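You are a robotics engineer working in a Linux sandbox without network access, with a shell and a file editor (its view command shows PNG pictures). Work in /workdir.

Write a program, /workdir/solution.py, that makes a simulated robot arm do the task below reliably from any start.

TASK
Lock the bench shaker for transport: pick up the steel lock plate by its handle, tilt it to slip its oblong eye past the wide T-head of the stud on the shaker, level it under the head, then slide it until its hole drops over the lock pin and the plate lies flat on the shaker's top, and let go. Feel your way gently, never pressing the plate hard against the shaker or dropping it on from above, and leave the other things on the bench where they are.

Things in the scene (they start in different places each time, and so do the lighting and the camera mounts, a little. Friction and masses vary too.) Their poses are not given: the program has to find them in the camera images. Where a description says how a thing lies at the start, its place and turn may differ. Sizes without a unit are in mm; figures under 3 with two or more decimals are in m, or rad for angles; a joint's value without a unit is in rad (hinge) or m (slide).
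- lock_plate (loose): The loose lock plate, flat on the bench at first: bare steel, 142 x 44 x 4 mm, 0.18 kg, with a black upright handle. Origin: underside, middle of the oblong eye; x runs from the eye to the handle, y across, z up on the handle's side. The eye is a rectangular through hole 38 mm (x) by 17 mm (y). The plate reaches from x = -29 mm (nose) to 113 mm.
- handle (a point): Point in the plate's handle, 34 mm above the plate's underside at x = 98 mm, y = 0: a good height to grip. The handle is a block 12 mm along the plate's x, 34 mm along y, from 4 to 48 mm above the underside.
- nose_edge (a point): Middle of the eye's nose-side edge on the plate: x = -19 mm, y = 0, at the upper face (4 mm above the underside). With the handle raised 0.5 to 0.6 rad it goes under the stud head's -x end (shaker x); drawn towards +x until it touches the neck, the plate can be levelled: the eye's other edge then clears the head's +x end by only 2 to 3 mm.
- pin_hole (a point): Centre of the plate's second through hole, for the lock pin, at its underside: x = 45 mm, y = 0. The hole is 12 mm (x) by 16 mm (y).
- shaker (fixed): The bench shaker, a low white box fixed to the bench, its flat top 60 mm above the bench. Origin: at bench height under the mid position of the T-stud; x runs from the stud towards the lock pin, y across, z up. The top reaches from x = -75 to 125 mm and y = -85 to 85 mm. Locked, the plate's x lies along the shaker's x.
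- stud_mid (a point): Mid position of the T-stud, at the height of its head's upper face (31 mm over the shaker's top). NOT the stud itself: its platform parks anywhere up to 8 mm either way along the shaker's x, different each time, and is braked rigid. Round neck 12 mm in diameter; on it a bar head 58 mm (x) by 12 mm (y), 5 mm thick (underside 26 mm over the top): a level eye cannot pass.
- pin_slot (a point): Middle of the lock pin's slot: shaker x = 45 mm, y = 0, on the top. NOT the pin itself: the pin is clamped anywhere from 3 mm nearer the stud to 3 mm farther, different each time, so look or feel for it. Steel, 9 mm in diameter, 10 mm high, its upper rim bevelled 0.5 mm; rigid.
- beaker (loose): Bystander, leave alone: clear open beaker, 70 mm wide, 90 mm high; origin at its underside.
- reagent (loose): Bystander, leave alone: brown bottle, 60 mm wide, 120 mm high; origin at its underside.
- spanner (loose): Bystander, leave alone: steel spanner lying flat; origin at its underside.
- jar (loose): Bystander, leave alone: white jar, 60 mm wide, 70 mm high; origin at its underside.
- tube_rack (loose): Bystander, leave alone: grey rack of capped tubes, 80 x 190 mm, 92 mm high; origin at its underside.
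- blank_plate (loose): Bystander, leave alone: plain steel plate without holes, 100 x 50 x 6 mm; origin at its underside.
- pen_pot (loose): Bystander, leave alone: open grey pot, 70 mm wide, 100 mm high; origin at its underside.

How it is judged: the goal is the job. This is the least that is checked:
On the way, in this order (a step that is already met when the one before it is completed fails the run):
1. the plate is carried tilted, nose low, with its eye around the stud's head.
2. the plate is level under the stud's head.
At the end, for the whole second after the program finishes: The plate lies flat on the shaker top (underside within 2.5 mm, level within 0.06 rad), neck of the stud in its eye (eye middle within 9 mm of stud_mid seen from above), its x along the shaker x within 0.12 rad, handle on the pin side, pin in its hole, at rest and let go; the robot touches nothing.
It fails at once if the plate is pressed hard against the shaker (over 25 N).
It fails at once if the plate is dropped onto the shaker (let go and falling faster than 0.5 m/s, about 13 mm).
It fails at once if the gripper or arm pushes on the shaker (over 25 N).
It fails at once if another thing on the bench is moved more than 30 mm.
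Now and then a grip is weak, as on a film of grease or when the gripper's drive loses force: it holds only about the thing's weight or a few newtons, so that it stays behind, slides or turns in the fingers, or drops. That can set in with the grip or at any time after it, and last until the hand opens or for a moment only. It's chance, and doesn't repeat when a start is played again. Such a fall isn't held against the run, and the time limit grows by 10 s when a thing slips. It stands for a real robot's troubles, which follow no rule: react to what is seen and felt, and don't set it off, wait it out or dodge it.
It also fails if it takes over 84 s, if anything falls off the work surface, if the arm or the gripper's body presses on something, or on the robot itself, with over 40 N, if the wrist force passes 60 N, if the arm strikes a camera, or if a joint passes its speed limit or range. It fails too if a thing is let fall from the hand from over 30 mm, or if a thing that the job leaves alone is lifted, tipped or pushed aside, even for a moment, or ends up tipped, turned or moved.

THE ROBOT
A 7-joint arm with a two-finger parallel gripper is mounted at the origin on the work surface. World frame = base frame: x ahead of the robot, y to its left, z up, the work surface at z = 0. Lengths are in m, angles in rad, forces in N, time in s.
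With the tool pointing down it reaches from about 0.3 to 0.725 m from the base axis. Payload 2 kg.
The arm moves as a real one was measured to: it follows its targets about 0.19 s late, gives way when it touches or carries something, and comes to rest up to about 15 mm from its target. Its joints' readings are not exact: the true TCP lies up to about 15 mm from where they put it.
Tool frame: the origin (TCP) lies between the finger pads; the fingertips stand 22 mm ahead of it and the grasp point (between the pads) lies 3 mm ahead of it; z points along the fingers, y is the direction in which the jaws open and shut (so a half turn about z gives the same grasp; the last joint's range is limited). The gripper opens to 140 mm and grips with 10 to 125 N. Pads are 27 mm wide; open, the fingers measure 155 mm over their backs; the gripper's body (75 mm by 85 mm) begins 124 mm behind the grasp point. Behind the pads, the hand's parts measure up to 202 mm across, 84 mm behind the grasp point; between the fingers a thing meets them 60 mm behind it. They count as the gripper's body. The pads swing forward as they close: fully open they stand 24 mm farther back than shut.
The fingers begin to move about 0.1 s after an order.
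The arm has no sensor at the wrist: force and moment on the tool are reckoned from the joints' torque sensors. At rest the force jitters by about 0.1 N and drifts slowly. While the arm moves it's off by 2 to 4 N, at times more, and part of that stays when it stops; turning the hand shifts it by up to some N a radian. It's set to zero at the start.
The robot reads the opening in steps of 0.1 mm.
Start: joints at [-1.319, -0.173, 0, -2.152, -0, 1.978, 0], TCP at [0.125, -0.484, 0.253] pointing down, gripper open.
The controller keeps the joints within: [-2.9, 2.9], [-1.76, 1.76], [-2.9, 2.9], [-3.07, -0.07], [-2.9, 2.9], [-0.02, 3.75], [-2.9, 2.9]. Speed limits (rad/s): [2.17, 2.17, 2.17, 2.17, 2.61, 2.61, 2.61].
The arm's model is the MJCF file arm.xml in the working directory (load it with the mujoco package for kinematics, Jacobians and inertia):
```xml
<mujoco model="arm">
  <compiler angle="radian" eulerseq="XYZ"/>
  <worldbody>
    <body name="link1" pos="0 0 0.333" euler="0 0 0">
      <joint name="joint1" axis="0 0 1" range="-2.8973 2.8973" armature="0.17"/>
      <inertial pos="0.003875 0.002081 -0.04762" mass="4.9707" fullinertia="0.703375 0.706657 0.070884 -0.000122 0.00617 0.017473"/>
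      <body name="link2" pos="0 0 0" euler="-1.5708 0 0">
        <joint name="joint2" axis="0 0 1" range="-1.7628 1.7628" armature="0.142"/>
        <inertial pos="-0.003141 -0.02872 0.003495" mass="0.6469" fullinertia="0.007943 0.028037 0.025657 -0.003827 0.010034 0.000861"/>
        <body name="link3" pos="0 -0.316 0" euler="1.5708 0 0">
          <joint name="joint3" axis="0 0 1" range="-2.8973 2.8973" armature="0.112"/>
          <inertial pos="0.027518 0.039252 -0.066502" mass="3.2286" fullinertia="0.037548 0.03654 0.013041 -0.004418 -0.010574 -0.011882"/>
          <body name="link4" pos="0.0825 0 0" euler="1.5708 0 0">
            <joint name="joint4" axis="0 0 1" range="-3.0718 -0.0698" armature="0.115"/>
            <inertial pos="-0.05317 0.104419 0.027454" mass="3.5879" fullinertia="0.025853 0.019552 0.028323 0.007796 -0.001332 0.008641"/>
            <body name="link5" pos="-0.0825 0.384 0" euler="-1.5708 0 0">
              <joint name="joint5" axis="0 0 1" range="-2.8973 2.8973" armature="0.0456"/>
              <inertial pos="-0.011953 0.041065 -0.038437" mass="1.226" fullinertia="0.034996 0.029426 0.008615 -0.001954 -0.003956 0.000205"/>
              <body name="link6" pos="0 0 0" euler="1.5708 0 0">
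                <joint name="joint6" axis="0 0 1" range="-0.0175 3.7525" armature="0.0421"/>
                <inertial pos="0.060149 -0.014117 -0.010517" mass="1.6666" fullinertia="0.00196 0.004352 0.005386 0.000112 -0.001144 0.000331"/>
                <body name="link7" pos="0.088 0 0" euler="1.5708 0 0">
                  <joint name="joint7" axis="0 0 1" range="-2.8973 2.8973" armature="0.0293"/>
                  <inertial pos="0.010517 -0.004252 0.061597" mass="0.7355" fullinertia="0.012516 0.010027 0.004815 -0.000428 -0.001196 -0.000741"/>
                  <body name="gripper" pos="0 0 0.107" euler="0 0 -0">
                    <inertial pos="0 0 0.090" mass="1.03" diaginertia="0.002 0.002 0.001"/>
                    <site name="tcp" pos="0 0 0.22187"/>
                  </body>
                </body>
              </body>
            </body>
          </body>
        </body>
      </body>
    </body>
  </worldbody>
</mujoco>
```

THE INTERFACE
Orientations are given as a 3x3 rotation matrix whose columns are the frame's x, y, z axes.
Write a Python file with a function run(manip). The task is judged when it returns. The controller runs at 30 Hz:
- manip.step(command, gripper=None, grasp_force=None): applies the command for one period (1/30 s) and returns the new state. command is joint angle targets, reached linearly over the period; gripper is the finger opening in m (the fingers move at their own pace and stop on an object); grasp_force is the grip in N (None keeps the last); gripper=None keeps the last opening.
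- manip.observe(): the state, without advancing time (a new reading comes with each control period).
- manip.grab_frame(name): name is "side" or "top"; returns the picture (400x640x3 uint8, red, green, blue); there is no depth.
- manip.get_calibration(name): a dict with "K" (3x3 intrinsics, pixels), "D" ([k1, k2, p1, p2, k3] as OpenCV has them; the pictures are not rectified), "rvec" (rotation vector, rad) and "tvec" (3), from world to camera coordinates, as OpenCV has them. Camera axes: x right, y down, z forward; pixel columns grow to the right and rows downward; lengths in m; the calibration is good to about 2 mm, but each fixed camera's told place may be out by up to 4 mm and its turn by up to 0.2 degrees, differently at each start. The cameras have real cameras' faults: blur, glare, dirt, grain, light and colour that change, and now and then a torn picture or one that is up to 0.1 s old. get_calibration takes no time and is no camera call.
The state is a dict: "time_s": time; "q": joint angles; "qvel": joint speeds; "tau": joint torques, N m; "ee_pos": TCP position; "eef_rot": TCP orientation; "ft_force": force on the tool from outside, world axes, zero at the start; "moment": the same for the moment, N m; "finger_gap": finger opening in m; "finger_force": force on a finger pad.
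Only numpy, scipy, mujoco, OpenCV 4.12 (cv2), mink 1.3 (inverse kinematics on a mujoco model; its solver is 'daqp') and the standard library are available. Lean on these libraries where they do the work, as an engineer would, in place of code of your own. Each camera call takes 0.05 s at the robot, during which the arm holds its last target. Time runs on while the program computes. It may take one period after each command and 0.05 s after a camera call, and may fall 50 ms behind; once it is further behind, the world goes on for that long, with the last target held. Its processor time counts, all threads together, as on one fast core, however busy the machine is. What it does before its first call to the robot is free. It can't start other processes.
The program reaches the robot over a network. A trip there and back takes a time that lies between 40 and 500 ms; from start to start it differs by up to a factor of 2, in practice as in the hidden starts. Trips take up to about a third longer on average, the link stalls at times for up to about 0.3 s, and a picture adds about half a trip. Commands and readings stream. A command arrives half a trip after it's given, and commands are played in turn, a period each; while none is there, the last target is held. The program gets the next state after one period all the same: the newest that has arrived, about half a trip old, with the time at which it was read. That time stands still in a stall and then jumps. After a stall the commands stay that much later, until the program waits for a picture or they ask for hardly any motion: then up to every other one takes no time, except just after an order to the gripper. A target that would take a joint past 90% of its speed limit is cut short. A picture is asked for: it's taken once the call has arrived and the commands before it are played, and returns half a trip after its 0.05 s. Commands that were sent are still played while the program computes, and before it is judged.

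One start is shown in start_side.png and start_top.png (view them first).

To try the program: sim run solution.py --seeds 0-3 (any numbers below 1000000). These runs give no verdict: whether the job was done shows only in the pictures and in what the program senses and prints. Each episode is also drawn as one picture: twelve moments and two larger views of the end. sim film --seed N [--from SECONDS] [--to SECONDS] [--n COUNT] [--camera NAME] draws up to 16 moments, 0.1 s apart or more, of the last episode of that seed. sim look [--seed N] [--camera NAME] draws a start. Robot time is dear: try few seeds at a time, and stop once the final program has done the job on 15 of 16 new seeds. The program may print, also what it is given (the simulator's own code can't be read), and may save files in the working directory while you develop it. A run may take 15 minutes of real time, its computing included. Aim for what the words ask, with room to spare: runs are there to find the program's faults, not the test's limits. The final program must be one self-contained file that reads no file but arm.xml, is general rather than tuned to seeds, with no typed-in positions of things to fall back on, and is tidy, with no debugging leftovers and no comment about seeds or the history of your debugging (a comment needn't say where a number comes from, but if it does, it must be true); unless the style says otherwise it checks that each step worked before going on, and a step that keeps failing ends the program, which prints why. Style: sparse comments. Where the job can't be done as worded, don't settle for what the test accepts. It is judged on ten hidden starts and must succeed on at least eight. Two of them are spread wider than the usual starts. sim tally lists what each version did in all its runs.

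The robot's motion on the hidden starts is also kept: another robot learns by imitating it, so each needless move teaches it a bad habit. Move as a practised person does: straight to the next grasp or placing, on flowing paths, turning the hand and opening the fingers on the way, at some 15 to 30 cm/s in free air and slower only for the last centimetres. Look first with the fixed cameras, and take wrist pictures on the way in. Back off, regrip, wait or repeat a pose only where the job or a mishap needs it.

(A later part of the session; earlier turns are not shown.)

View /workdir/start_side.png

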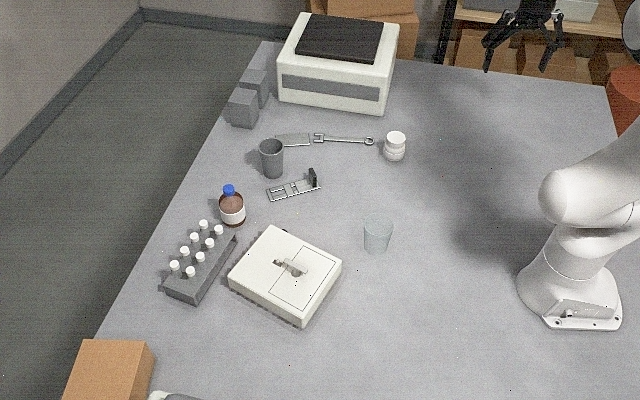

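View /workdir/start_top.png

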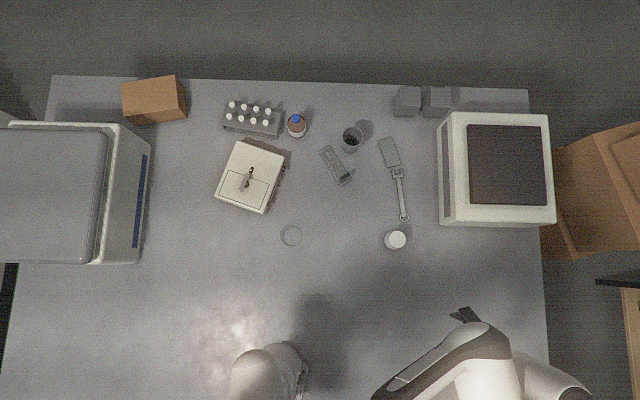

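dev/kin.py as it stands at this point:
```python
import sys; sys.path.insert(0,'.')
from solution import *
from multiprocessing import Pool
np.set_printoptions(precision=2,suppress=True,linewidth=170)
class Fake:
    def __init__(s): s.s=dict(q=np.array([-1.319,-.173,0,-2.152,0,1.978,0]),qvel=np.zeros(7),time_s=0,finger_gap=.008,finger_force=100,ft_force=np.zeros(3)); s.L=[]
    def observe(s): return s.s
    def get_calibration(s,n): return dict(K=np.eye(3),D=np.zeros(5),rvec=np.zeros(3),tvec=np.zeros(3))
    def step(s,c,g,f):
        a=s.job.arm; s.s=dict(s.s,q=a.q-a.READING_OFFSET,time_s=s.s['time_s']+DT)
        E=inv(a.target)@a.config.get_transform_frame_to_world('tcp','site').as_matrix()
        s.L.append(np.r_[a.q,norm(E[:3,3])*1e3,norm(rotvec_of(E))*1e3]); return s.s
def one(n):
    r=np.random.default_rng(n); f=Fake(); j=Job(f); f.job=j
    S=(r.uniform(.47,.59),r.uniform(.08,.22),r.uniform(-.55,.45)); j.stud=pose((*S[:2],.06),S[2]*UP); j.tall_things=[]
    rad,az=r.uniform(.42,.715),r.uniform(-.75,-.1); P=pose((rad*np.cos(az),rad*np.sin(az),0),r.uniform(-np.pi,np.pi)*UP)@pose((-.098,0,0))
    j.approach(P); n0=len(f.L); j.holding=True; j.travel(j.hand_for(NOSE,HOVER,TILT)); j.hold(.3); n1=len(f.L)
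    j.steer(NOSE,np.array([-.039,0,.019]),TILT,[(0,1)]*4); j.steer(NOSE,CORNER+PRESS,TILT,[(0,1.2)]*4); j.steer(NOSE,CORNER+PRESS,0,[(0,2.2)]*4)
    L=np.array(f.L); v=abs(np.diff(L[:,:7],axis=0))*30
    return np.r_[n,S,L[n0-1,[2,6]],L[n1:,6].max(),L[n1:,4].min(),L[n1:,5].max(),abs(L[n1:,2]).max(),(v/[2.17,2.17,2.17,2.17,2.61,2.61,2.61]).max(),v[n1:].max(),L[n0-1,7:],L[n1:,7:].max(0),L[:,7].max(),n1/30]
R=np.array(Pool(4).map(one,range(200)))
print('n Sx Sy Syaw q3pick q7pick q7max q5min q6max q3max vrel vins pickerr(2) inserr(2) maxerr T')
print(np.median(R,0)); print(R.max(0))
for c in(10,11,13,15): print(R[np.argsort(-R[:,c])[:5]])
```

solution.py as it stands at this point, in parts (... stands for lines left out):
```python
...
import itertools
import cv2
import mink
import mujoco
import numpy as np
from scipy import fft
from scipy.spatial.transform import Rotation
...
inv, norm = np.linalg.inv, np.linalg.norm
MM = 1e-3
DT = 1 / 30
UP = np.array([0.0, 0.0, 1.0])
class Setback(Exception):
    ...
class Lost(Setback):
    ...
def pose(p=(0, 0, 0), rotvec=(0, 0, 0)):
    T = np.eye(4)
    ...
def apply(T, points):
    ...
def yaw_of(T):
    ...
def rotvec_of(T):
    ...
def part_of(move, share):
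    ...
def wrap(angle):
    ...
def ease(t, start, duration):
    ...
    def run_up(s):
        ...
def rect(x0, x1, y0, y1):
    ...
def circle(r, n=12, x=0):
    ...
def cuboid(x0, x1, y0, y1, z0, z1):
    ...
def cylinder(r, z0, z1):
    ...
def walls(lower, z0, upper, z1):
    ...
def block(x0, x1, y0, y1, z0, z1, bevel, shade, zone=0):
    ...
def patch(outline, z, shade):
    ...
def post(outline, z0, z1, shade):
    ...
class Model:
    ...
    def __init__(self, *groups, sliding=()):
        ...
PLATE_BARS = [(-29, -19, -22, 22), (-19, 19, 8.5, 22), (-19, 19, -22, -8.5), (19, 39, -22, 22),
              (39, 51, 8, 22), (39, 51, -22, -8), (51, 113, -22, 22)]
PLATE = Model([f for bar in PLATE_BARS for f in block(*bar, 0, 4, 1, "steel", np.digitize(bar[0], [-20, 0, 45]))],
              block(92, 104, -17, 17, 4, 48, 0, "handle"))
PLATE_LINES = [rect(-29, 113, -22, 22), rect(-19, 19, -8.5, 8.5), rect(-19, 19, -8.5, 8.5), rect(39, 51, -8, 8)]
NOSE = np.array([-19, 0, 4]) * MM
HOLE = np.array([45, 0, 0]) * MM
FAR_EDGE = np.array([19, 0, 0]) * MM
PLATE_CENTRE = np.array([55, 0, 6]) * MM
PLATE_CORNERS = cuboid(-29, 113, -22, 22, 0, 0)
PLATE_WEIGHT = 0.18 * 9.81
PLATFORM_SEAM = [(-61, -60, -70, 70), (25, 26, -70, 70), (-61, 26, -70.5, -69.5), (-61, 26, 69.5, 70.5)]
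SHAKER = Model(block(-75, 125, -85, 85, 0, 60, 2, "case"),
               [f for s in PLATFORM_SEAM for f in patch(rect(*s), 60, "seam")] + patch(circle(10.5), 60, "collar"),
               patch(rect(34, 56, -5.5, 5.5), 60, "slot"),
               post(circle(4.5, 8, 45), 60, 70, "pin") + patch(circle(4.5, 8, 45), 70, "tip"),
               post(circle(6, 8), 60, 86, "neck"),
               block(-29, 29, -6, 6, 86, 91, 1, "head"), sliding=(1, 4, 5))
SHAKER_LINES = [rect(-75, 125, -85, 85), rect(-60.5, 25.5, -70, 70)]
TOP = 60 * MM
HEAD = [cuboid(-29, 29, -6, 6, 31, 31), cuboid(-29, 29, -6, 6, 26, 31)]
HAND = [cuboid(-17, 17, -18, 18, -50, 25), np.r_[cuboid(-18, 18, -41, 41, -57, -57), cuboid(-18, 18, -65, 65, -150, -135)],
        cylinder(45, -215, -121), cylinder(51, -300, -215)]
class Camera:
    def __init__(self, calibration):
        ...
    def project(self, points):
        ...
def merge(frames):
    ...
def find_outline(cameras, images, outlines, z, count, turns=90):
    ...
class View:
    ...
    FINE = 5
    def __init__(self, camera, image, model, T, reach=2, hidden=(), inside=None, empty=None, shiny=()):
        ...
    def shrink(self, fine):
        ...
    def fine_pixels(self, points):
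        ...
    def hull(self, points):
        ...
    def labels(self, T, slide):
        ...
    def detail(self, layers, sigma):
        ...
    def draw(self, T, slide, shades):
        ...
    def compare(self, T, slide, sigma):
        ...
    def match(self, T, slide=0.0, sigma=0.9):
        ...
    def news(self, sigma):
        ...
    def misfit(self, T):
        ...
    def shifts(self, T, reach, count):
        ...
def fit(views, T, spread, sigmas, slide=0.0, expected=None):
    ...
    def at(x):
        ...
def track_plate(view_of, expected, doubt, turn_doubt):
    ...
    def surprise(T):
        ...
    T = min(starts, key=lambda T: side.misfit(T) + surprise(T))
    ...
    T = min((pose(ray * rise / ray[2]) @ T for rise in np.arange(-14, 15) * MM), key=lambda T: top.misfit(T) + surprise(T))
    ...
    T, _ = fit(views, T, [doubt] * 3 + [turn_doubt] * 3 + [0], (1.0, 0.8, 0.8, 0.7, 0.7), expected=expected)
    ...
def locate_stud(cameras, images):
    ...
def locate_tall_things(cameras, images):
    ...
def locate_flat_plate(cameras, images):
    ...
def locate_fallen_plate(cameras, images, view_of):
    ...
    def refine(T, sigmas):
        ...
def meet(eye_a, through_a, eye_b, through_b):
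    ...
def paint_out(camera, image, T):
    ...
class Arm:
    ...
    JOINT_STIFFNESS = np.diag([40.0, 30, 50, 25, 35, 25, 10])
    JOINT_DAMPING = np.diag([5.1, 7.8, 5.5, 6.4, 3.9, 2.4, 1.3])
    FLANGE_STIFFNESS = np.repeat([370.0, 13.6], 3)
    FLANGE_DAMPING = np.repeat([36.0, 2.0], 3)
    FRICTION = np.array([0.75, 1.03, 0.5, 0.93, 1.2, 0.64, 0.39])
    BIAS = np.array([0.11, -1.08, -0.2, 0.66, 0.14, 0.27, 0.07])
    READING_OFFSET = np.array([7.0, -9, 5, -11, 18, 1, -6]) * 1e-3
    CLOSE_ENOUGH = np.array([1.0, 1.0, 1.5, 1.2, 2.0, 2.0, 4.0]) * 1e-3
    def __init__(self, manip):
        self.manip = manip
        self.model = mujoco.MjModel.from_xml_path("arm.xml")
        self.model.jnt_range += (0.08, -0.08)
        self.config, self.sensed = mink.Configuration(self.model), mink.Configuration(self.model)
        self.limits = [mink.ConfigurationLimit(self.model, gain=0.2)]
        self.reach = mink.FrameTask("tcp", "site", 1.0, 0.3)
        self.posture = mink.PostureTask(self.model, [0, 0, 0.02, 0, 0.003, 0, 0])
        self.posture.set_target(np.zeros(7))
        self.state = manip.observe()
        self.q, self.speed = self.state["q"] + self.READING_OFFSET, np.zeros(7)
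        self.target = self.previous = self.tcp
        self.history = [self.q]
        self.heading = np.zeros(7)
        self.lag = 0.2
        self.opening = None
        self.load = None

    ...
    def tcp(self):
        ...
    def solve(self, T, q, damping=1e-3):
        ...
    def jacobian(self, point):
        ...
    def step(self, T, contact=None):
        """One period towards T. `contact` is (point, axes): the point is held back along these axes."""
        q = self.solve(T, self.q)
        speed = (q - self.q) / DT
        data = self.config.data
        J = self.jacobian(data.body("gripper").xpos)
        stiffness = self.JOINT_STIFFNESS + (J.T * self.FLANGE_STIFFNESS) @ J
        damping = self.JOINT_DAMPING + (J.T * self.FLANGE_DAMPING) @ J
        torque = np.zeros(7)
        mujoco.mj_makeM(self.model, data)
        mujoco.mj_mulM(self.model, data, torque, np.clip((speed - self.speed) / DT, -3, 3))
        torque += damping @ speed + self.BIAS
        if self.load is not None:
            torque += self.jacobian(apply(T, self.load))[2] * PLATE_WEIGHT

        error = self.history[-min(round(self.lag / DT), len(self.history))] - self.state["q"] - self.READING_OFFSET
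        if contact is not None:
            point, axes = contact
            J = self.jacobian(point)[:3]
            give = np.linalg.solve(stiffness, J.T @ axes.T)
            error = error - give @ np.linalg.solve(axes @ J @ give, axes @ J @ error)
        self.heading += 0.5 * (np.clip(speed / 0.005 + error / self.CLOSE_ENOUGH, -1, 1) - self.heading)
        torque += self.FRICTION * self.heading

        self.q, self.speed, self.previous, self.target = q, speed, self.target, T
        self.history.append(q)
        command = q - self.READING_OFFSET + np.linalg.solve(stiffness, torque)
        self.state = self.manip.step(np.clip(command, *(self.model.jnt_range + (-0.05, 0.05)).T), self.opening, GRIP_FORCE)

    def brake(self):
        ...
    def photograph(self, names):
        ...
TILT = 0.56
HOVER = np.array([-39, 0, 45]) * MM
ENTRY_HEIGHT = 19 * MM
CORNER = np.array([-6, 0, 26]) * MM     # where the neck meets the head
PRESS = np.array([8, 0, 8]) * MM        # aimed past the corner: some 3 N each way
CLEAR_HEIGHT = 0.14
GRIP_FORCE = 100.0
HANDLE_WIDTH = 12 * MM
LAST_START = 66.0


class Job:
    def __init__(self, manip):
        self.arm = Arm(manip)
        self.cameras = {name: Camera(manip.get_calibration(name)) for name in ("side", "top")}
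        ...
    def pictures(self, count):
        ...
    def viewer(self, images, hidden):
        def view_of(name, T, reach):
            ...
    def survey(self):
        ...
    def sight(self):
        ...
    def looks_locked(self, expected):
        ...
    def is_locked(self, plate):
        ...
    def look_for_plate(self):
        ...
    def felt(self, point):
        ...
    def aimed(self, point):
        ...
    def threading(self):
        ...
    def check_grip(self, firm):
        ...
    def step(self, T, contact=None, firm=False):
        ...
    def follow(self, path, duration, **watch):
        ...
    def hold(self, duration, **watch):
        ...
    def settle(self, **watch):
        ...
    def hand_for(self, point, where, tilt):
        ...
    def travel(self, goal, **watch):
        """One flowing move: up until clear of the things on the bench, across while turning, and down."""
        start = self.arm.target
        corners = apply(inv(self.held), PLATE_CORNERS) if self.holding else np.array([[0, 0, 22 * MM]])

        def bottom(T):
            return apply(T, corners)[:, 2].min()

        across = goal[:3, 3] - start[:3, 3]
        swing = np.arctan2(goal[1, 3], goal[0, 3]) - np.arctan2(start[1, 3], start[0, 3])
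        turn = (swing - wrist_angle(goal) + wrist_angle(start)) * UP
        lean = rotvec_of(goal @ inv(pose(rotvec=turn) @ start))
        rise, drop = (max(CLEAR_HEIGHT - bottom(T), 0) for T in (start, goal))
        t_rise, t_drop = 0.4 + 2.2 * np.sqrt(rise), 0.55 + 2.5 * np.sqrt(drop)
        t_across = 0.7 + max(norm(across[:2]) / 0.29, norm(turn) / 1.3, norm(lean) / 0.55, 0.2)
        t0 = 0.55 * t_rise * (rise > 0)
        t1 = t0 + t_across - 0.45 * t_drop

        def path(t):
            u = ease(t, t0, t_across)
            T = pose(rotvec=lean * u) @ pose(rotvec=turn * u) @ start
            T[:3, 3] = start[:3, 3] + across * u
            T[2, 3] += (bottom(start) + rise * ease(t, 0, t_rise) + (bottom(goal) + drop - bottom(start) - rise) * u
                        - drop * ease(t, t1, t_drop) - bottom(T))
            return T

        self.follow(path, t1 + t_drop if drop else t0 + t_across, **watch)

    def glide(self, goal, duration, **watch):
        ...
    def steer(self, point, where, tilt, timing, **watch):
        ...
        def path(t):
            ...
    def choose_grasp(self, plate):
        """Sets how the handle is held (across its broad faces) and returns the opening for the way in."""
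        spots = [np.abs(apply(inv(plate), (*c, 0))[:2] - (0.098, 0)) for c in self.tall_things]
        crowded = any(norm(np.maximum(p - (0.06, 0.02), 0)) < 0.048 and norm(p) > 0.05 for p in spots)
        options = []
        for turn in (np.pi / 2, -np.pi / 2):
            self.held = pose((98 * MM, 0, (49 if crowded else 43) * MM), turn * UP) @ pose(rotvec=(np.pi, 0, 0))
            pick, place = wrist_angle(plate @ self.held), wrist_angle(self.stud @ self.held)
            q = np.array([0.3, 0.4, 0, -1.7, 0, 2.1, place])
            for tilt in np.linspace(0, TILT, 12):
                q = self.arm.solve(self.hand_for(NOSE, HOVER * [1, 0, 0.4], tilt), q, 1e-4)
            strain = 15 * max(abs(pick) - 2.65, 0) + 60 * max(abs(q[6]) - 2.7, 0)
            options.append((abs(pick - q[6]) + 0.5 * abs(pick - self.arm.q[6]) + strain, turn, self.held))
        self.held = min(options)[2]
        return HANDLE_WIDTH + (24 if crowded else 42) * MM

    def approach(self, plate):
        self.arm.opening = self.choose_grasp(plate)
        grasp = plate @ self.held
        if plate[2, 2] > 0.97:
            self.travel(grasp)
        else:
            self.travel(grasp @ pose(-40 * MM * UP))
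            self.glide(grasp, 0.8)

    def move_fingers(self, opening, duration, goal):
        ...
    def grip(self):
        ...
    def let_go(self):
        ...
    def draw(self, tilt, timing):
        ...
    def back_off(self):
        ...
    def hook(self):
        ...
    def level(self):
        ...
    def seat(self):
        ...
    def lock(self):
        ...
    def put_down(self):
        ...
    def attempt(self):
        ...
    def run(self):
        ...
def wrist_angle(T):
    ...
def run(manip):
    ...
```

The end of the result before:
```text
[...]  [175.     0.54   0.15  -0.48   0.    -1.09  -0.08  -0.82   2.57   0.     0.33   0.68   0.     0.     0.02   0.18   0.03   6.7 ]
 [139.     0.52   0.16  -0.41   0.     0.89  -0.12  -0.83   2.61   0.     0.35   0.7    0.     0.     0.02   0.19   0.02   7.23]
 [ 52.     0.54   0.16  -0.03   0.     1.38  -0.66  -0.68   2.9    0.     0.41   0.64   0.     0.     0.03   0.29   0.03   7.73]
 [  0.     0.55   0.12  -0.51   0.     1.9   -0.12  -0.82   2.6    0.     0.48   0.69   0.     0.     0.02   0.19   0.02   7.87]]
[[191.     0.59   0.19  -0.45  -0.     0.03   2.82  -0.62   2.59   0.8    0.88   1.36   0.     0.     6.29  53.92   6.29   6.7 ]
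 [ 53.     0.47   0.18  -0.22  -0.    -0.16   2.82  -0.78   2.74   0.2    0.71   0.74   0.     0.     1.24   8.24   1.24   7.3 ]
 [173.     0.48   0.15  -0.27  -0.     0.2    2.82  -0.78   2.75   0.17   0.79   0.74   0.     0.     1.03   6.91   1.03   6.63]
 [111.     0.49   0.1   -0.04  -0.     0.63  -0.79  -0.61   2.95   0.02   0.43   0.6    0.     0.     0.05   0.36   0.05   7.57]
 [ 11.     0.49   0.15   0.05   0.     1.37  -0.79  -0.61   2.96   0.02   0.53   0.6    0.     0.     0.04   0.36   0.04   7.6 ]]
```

```bash
cd /workdir; python - <<'E'
s=open('solution.py').read()
s=s.replace("60 * max(abs(q[6]) - 2.7, 0)\n","60 * max(abs(q[6]) - 2.7, 0) + 100 * abs(q[2])\n")
s=s.replace("""        turn = (swing - wrist_angle(goal) + wrist_angle(start)) * UP
""","""        twist = wrist_angle(goal) - wrist_angle(start)
        turn = (swing - twist) * UP
""").replace("norm(turn) / 1.3, norm(lean) / 0.55, 0.2)","(abs(twist) + 1.4 * norm(lean)) / 1.4, norm(lean) / 0.55, 0.2)")
open('solution.py','w').write(s)
E
sed -i 's/for c in(10,11,13,15)/R[:,4]=abs(R[:,4])\nfor c in(4,10,13,15)/; s/range(200)/range(400)/' dev/kin.py; python dev/kin.py
```

```text
n Sx Sy Syaw q3pick q7pick q7max q5min q6max q3max vrel vins pickerr(2) inserr(2) maxerr T
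[199.5    0.54   0.16  -0.03  -0.     0.25  -0.25  -0.67   2.9    0.     0.44   0.66   0.     0.     0.02   0.23   0.03   7.22]
[399.     0.59   0.22   0.45   1.27   2.82   2.68   0.     3.04   0.02   7.71   0.76   7.85  43.76   0.05   0.36  16.97   9.5 ]
[[372.     0.55   0.17  -0.36   1.27   2.82  -0.2   -0.81   2.64   0.     1.21   0.69   7.85  24.22   0.02   0.2    7.86   9.5 ]
 [191.     0.59   0.19  -0.45   0.83  -2.82  -0.12  -0.78   2.54   0.     7.71   0.64   2.69  14.     0.02   0.16  16.97   8.2 ]
 [281.     0.52   0.21  -0.32   0.57   2.82  -0.14  -0.82   2.61   0.     2.41   0.7    1.59  12.05   0.02   0.19   6.88   9.33]
 [315.     0.56   0.2   -0.23   0.38  -2.82  -0.3   -0.78   2.7    0.     1.13   0.69   0.63   6.5    0.02   0.21   1.47   7.97]
 [ 53.     0.47   0.18  -0.22   0.37   2.82  -0.24  -0.83   2.71   0.01   0.93   0.74   0.52   5.61   0.03   0.23   0.89   9.33]]
[[191.     0.59   0.19  -0.45   0.83  -2.82  -0.12  -0.78   2.54   0.     7.71   0.64   2.69  14.     0.02   0.16  16.97   8.2 ]
 [281.     0.52   0.21  -0.32   0.57   2.82  -0.14  -0.82   2.61   0.     2.41   0.7    1.59  12.05   0.02   0.19   6.88   9.33]
 [173.     0.48   0.15  -0.27   0.34  -2.82  -0.25  -0.83   2.72   0.01   1.25   0.74   0.88   8.57   0.03   0.23   4.48   7.83]
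 [372.     0.55   0.17  -0.36   1.27   2.82  -0.2   -0.81   2.64   0.     1.21   0.69   7.85  24.22   0.02   0.2    7.86   9.5 ]
 [315.     0.56   0.2   -0.23   0.38  -2.82  -0.3   -0.78   2.7    0.     1.13   0.69   0.63   6.5    0.02   0.21   1.47   7.97]]
[[362.     0.49   0.16  -0.34   0.07  -2.82  -0.15  -0.84   2.65   0.01   0.79   0.72   4.01  43.76   0.03   0.21   4.18   7.83]
 [372.     0.55   0.17  -0.36   1.27   2.82  -0.2   -0.81   2.64   0.     1.21   0.69   7.85  24.22   0.02   0.2    7.86   9.5 ]
 [191.     0.59   0.19  -0.45   0.83  -2.82  -0.12  -0.78   2.54   0.     7.71   0.64   2.69  14.     0.02   0.16  16.97   8.2 ]
 [281.     0.52   0.21  -0.32   0.57   2.82  -0.14  -0.82   2.61   0.     2.41   0.7    1.59  12.05   0.02   0.19   6.88   9.33]
 [173.     0.48   0.15  -0.27   0.34  -2.82  -0.25  -0.83   2.72   0.01   1.25   0.74   0.88   8.57   0.03   0.23   4.48   7.83]]
[[295.     0.49   0.09   0.41   0.    -1.06  -1.76  -0.     2.97   0.02   0.44   0.57   0.     0.     0.05   0.36   0.05   7.  ]
 [111.     0.49   0.1   -0.04   0.     0.63  -0.79  -0.61   2.95   0.02   0.4    0.6    0.     0.     0.05   0.36   0.05   7.67]
 [ 11.     0.49   0.15   0.05   0.     1.37  -0.79  -0.61   2.96   0.02   0.53   0.6    0.     0.     0.04   0.36   0.04   7.3 ]
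 [309.     0.5    0.09   0.43   0.     0.18   1.36  -0.     2.95   0.02   0.3    0.61   0.     0.     0.04   0.36   0.04   6.63]
 [311.     0.49   0.16   0.09   0.    -0.95   2.29  -0.57   2.97   0.02   0.61   0.56   0.     0.     0.04   0.35   0.05   7.57]]
```

```bash
cd /workdir; python - <<'E'
s=open('solution.py').read()
a=s.index("        options = []\n        for turn in"); b=s.index("        return HANDLE_WIDTH + (24")
s=s[:a]+'''        options = []
        for lean in (0, 0.05, 0.1, 0.15, 0.2, 0.27):    # leaning the hand spares the last joint at the stud
            for turn in (np.pi / 2, -np.pi / 2):
                self.held = (pose((98 * MM, 0, (49 if crowded else 43) * MM), (lean, 0, 0))
                             @ pose(rotvec=turn * UP) @ pose(rotvec=(np.pi, 0, 0)))
                pick = wrist_angle(plate @ self.held)
                q = np.array([0.3, 0.4, 0, -1.7, 0, 2.1, np.clip(wrist_angle(self.stud @ self.held), -2.7, 2.7)])
                for tilt in np.linspace(0, TILT, 6):
                    q = self.arm.solve(self.hand_for(NOSE, CORNER, tilt), q, 1e-4)
                strain = max(abs(pick) - 2.8, abs(q[6]) - 2.74, 0)
                options.append((strain, abs(pick - q[6]) + 0.5 * abs(pick - self.arm.q[6]), len(options), self.held))
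            if min(options)[0] == 0:
                break
        self.held = min(options)[3]
'''+s[b:]
s=s.replace("jnt_range += (0.08, -0.08)","jnt_range += (0.06, -0.06)").replace("(-0.05, 0.05)).T","(-0.04, 0.04)).T").replace("gain=0.2)","gain=0.5)")
open('solution.py','w').write(s)
E
sed -i 's/n1\/30\]/n1\/30,np.arccos(-j.held[2,2])]/; s/for c in(4,10,13,15)/print(np.unique(R[:,-1].round(2),return_counts=True))\nfor c in(4,10,13,18)/' dev/kin.py; python dev/kin.py
```

```text
n Sx Sy Syaw q3pick q7pick q7max q5min q6max q3max vrel vins pickerr(2) inserr(2) maxerr T
[199.5    0.54   0.16  -0.03  -0.     0.25  -0.18  -0.67   2.9    0.     0.44   0.66   0.     0.     0.02   0.23   0.03   7.2    0.  ]
[399.     0.59   0.22   0.45   0.     2.83   2.84   0.     3.05   0.03   0.73   1.13   0.     0.01   1.87  16.1    1.87   9.27   0.27]
(array([0.  , 0.05, 0.1 , 0.2 , 0.27]), array([392,   1,   3,   2,   2]))
[[329.     0.5    0.12  -0.36   0.    -0.19   2.81  -0.79   2.87   0.01   0.67   0.86   0.     0.     0.04   0.32   0.04   7.8    0.1 ]
 [281.     0.52   0.21  -0.32   0.    -0.08   2.81  -0.75   3.05   0.01   0.71   1.13   0.     0.     0.09   0.69   0.09   7.33   0.27]
 [ 53.     0.47   0.18  -0.22   0.    -0.14   2.8   -0.78   2.87   0.01   0.73   0.86   0.     0.     0.04   0.33   0.06   7.33   0.1 ]
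 [173.     0.48   0.15  -0.27   0.     0.17   2.79  -0.77   2.88   0.02   0.66   0.86   0.     0.     0.04   0.33   0.06   7.03   0.1 ]
 [362.     0.49   0.16  -0.34   0.     0.16   2.82  -0.77   2.98   0.02   0.64   1.03   0.     0.01   0.07   0.49   0.07   7.03   0.2 ]]
[[ 53.     0.47   0.18  -0.22   0.    -0.14   2.8   -0.78   2.87   0.01   0.73   0.86   0.     0.     0.04   0.33   0.06   7.33   0.1 ]
 [191.     0.59   0.19  -0.45   0.     0.02   2.84  -0.71   2.97   0.03   0.73   1.09   0.     0.     1.87  16.1    1.87   7.47   0.27]
 [281.     0.52   0.21  -0.32   0.    -0.08   2.81  -0.75   3.05   0.01   0.71   1.13   0.     0.     0.09   0.69   0.09   7.33   0.27]
 [329.     0.5    0.12  -0.36   0.    -0.19   2.81  -0.79   2.87   0.01   0.67   0.86   0.     0.     0.04   0.32   0.04   7.8    0.1 ]
 [173.     0.48   0.15  -0.27   0.     0.17   2.79  -0.77   2.88   0.02   0.66   0.86   0.     0.     0.04   0.33   0.06   7.03   0.1 ]]
[[362.     0.49   0.16  -0.34   0.     0.16   2.82  -0.77   2.98   0.02   0.64   1.03   0.     0.01   0.07   0.49   0.07   7.03   0.2 ]
 [173.     0.48   0.15  -0.27   0.     0.17   2.79  -0.77   2.88   0.02   0.66   0.86   0.     0.     0.04   0.33   0.06   7.03   0.1 ]
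 [281.     0.52   0.21  -0.32   0.    -0.08   2.81  -0.75   3.05   0.01   0.71   1.13   0.     0.     0.09   0.69   0.09   7.33   0.27]
 [329.     0.5    0.12  -0.36   0.    -0.19   2.81  -0.79   2.87   0.01   0.67   0.86   0.     0.     0.04   0.32   0.04   7.8    0.1 ]
 [ 53.     0.47   0.18  -0.22   0.    -0.14   2.8   -0.78   2.87   0.01   0.73   0.86   0.     0.     0.04   0.33   0.06   7.33   0.1 ]]
[[281.     0.52   0.21  -0.32   0.    -0.08   2.81  -0.75   3.05   0.01   0.71   1.13   0.     0.     0.09   0.69   0.09   7.33   0.27]
 [191.     0.59   0.19  -0.45   0.     0.02   2.84  -0.71   2.97   0.03   0.73   1.09   0.     0.     1.87  16.1    1.87   7.47   0.27]
 [362.     0.49   0.16  -0.34   0.     0.16   2.82  -0.77   2.98   0.02   0.64   1.03   0.     0.01   0.07   0.49   0.07   7.03   0.2 ]
 [372.     0.55   0.17  -0.36   0.    -0.01   2.8   -0.74   2.96   0.01   0.63   0.95   0.     0.     0.05   0.41   0.05   7.6    0.2 ]
 [ 53.     0.47   0.18  -0.22   0.    -0.14   2.8   -0.78   2.87   0.01   0.73   0.86   0.     0.     0.04   0.33   0.06   7.33   0.1 ]]
```

```bash
cd /workdir; python - <<'E'
s=open('solution.py').read()
a=s.index("        options = []\n        for lean in"); b=s.index("        return HANDLE_WIDTH + (24")
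s=s[:a]+'''        options = []
        for turn in (np.pi / 2, -np.pi / 2):
            self.held = pose((98 * MM, 0, (49 if crowded else 43) * MM), turn * UP) @ pose(rotvec=(np.pi, 0, 0))
            pick = wrist_angle(plate @ self.held)
            q = np.array([0.3, 0.4, 0, -1.7, 0, 2.1, np.clip(wrist_angle(self.stud @ self.held), -2.7, 2.7)])
            for tilt in np.linspace(0, TILT, 8):
                q = self.arm.solve(self.hand_for(NOSE, CORNER, tilt), q, 1e-4)
            strain = max(abs(pick) - WRIST_RANGE, 0) + 5 * max(abs(q[6]) - WRIST_RANGE + 0.04, 0)
            options.append((strain, abs(pick - q[6]) + 0.5 * abs(pick - self.arm.q[6]), turn, self.held))
        self.held = min(options)[3]
'''+s[b:]
s=s.replace("""        grasp = plate @ self.held
""","""        grasp = plate @ self.held
        wrist = wrist_angle(grasp)
        grasp = grasp @ pose(rotvec=(np.clip(wrist, -WRIST_RANGE, WRIST_RANGE) - wrist) * UP)   # the jaws turn the plate the rest
""").replace("LAST_START = 66.0","WRIST_RANGE = 2.8\nLAST_START = 66.0")
open('solution.py','w').write(s)
E
python dev/kin.py | head -3
cat > go.sh <<'E'
cat solution.py $2 dev/wrap.py > dev/logged.py; sim run dev/logged.py --seeds $1 | grep -v -e drawn -e printed: | sed 's/np.float64//g; s/peaks (.*limit)://' | cut -c1-170
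E
sh go.sh 0-2; sh go.sh 9-13
```

```text
n Sx Sy Syaw q3pick q7pick q7max q5min q6max q3max vrel vins pickerr(2) inserr(2) maxerr T
[199.5    0.54   0.16  -0.03  -0.     0.27  -0.19  -0.67   2.9    0.     0.44   0.66   0.     0.     0.02   0.23   0.03   7.2    0.  ]
[399.     0.59   0.22   0.45   0.     2.8    2.84   0.     3.04   0.11   0.65   0.76   0.     0.     4.37  35.67   4.37   9.27   0.  ]
seed 0: ran (23.24 s, 1.52 s of it while the program computed)
   {'wrist_N': 7.53, 'joint_speed': 0.59}
    DBG grip 6.9 0.007560000000000001 0.049 -1.07
    DBG sight 10.8 0.72 0.84 [ 0.8 -1.1 -0.8] [ 0.005 -0.007  0.001]
    DBG draw 13.9 [-7.2  2.2 26.4] -0.38
    DBG level 16.4 [-5.9  1.3 26.8] [32.   1.3 22.2]
    DBG drop 18.8 [41.1  1.9  6.9] 35.4 38.2
    DBG down 19.6 [42.3  2.  -0.7]
    DBG final 0.89 0.74 [42.8  1.6 -0.8] [-0.008  0.005 -0.006] 0.006844881026772939
    The shaker is locked.
    key 521001
seed 1: ran (22.04 s, 1.27 s of it while the program computed)
   {'wrist_N': 4.98, 'joint_speed': 0.44}
    DBG grip 6.1 0.007560000000000001 0.049 0.89
    DBG sight 9.9 0.87 0.55 [-3.   0.4  0.8] [-0.002 -0.002 -0.003]
    DBG draw 13.0 [-7.4 -1.2 28.2] 1.64
    DBG level 15.4 [-5.5 -1.2 31.7] [32.4 -1.2 27. ]
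    DBG drop 17.9 [45.  -1.   6.6] 41.3 44.9
    DBG down 18.6 [46.2 -1.  -0.6]
    DBG final 0.78 0.78 [46.6 -1.3  0.4] [ 0.023 -0.006 -0.003] 5.2743527689778165e-05
    The shaker is locked.
    key 530347
seed 2: ran (52.54 s, 2.02 s of it while the program computed)
   {'wrist_N': 29.16, 'joint_speed': 0.56}
    DBG grip 6.0 0.008085 0.043000000000000003 -0.09
    DBG sight 10.8 0.82 0.88 [ 3.9  7.1 -0.4] [-0.001 -0.009 -0.007]
    DBG draw 13.9 [-7.1 -1.5 27. ] 2.71
    DBG level 16.4 [-6.  -1.7 27.9] [31.9 -1.7 23.2]
    DBG drop 18.9 [41.3  1.   6.5] 38.0 41.7
    Setback: met too much force. DBG 19.475
    DBG grip 22.2 0.0071400000000000005 0.04630347683938477 2.03
    DBG draw 25.3 [-6.  -1.4 31.8] 2.01
    Setback: the nose does not meet the neck and the head. DBG 25.275
    Setback: the plate is not between the fingers. DBG 30.0417
    DBG fallen 0.6725345361902324 (array([-5.,  0.,  9.]), array([ 0.31,  0.02, -0.09]))
    DBG grip 40.0 0.00861 0.043000000000000003 -1.45
    DBG draw 43.0 [-9.4 -0.5 25.9] -1.11
    Setback: the grip has weakened. DBG 43.7333
    DBG grip 46.3 0.007875 0.04286726714447428 -1.1
    Setback: met too much force. DBG 49.1333
    Giving up: the plate is still not locked after several tries.
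    key 530409
3 run
seed 9: stopped at 32.01 s: the force at the wrist passed 60 N (32.01 s, 0.92 s of it while the program computed)
   {'wrist_N': 60.17, 'joint_speed': 0.43}
    DBG grip 6.5 0.008085 0.043000000000000003 -0.6
    DBG sight 10.6 0.84 0.74 [ 3.7 -3.4 -2. ] [ 0.005 -0.012  0.005]
    DBG draw 13.8 [-7.3  1.3 26.6] -1.45
    DBG level 16.3 [-7.   0.9 25.6] [30.9  0.8 20.7]
    DBG drop 18.9 [38.1  0.5  6.4] 33.8 38.1
    Setback: met too much force. DBG 19.3583
    DBG grip 22.1 0.007665 0.044917137986861436 -1.53
    DBG draw 25.2 [-5.8  0.9 31.3] -1.53
    Setback: the nose does not meet the neck and the head. DBG 25.225
    DBG grip 30.1 0.008295 0.044917137986861436 -1.61
    key 532673
seed 10: ran (26.17 s, 1.28 s of it while the program computed)
   {'wrist_N': 8.86, 'joint_speed': 0.31}
    DBG grip 6.3 0.008295 0.043000000000000003 -0.13
    Setback: the grip has weakened. DBG 6.5417
    DBG grip 9.6 0.008085 0.043000000000000003 -0.13
    DBG sight 13.7 0.81 0.82 [-0.7  3.  -2.3] [ 0.002 -0.001 -0.002]
    DBG draw 16.8 [-6.9  0.8 26.4] -0.51
    DBG level 19.3 [-5.4  0.5 28.2] [32.5  0.5 23.6]
    DBG drop 21.7 [49.7  1.2  6.4] 45.9 48.9
    DBG down 22.5 [51.9  1.9 -0.7]
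    DBG final 0.78 0.86 [52.4  2.3 -0.8] [-0.008 -0.008  0.003] -0.003912802898919513
    The shaker is locked.
    key 525163
seed 11: ran (25.06 s, 1.27 s of it while the program computed)
   {'wrist_N': 8.33, 'joint_speed': 0.54}
    DBG grip 6.2 0.008190000000000001 0.043000000000000003 2.19
    DBG sight 11.9 0.76 0.74 [-0.7 -0.4  1.5] [-0.002 -0.013  0.   ]
    DBG draw 15.1 [-7.   1.6 27.9] -0.33
    DBG level 17.6 [-4.7  1.  28.7] [33.2  0.9 24.2]
    DBG drop 20.6 [33.7  0.9  6.5] 30.1 38.3
    DBG down 21.4 [35.1  2.   1. ]
    DBG final 0.63 0.67 [36.2  2.4  0.7] [ 0.002 -0.003  0.001] 0.006730343288136735
    The shaker is locked.
    key 513669
seed 12: ran (54.96 s, 2.57 s of it while the program computed)
   {'wrist_N': 30.03, 'joint_speed': 0.39}
    DBG grip 6.2 0.008295 0.043000000000000003 -0.88
    DBG sight 10.2 0.94 0.94 [-0.4 -0.5  0.7] [ 0.007 -0.004 -0.004]
    DBG draw 13.3 [-7.2  2.3 27.8] -0.33
    DBG level 15.7 [-5.   1.6 28.7] [32.9  1.5 24.1]
    DBG drop 18.6 [47.6  1.6  6.7] 43.0 50.3
    Setback: met too much force. DBG 19.15
    DBG grip 21.8 0.007665 0.04439251947338007 -1.05
    DBG draw 24.9 [-5.7 -0.3 32.3] -1.06
    Setback: the nose does not meet the neck and the head. DBG 24.85
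    DBG grip 29.6 0.007350000000000001 0.04439251947338007 -1.11
    Setback: the plate is not between the fingers. DBG 30.55
    DBG fallen 0.5613031218143217 (array([-2., -1.,  4.]), array([ 0.32, -0.09, -0.21]))
    DBG grip 39.1 0.008295 0.043000000000000003 -1.32
    Setback: met too much force. DBG 41.8333
    DBG grip 44.5 0.00777 0.043000000000000003 -1.05
    DBG draw 47.5 [-3.1 -0.1 27.1] -1.06
    DBG drop 50.6 [46.4  1.4  6.6] 41.8 50.3
    DBG down 51.3 [49.5  2.7  4. ]
    DBG final 0.75 0.77 [50.6  2.2  0.3] [-0.005 -0.003 -0.009] -0.005256170664665118
    The shaker is locked.
    key 535658
seed 13: ran (29.13 s, 1.36 s of it while the program computed)
   {'wrist_N': 7.92, 'joint_speed': 0.56}
    DBG grip 5.9 0.008190000000000001 0.043000000000000003 0.75
    DBG sight 10.1 0.62 0.88 [ 2.   2.  -1.7] [ 0.005 -0.009  0.003]
    DBG draw 13.2 [-8.2 -1.4 27.7] 2.62
    DBG level 15.6 [-6.7 -1.5 29.6] [31.2 -1.5 24.9]
    Setback: the grip has weakened. DBG 15.65
    DBG grip 18.3 0.007665 0.048079241632542444 2.0
    DBG draw 21.3 [-4.3 -0.8 26.3] 1.99
    DBG drop 24.5 [33.4  0.6  7. ] 27.8 37.4
    DBG down 25.4 [36.   1.5  4.9]
    DBG final 0.82 0.81 [37.3  2.2  0.5] [-0.001 -0.005 -0.012] 0.007599574204690196
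    The shaker is locked.
    key 518089
5 run
```

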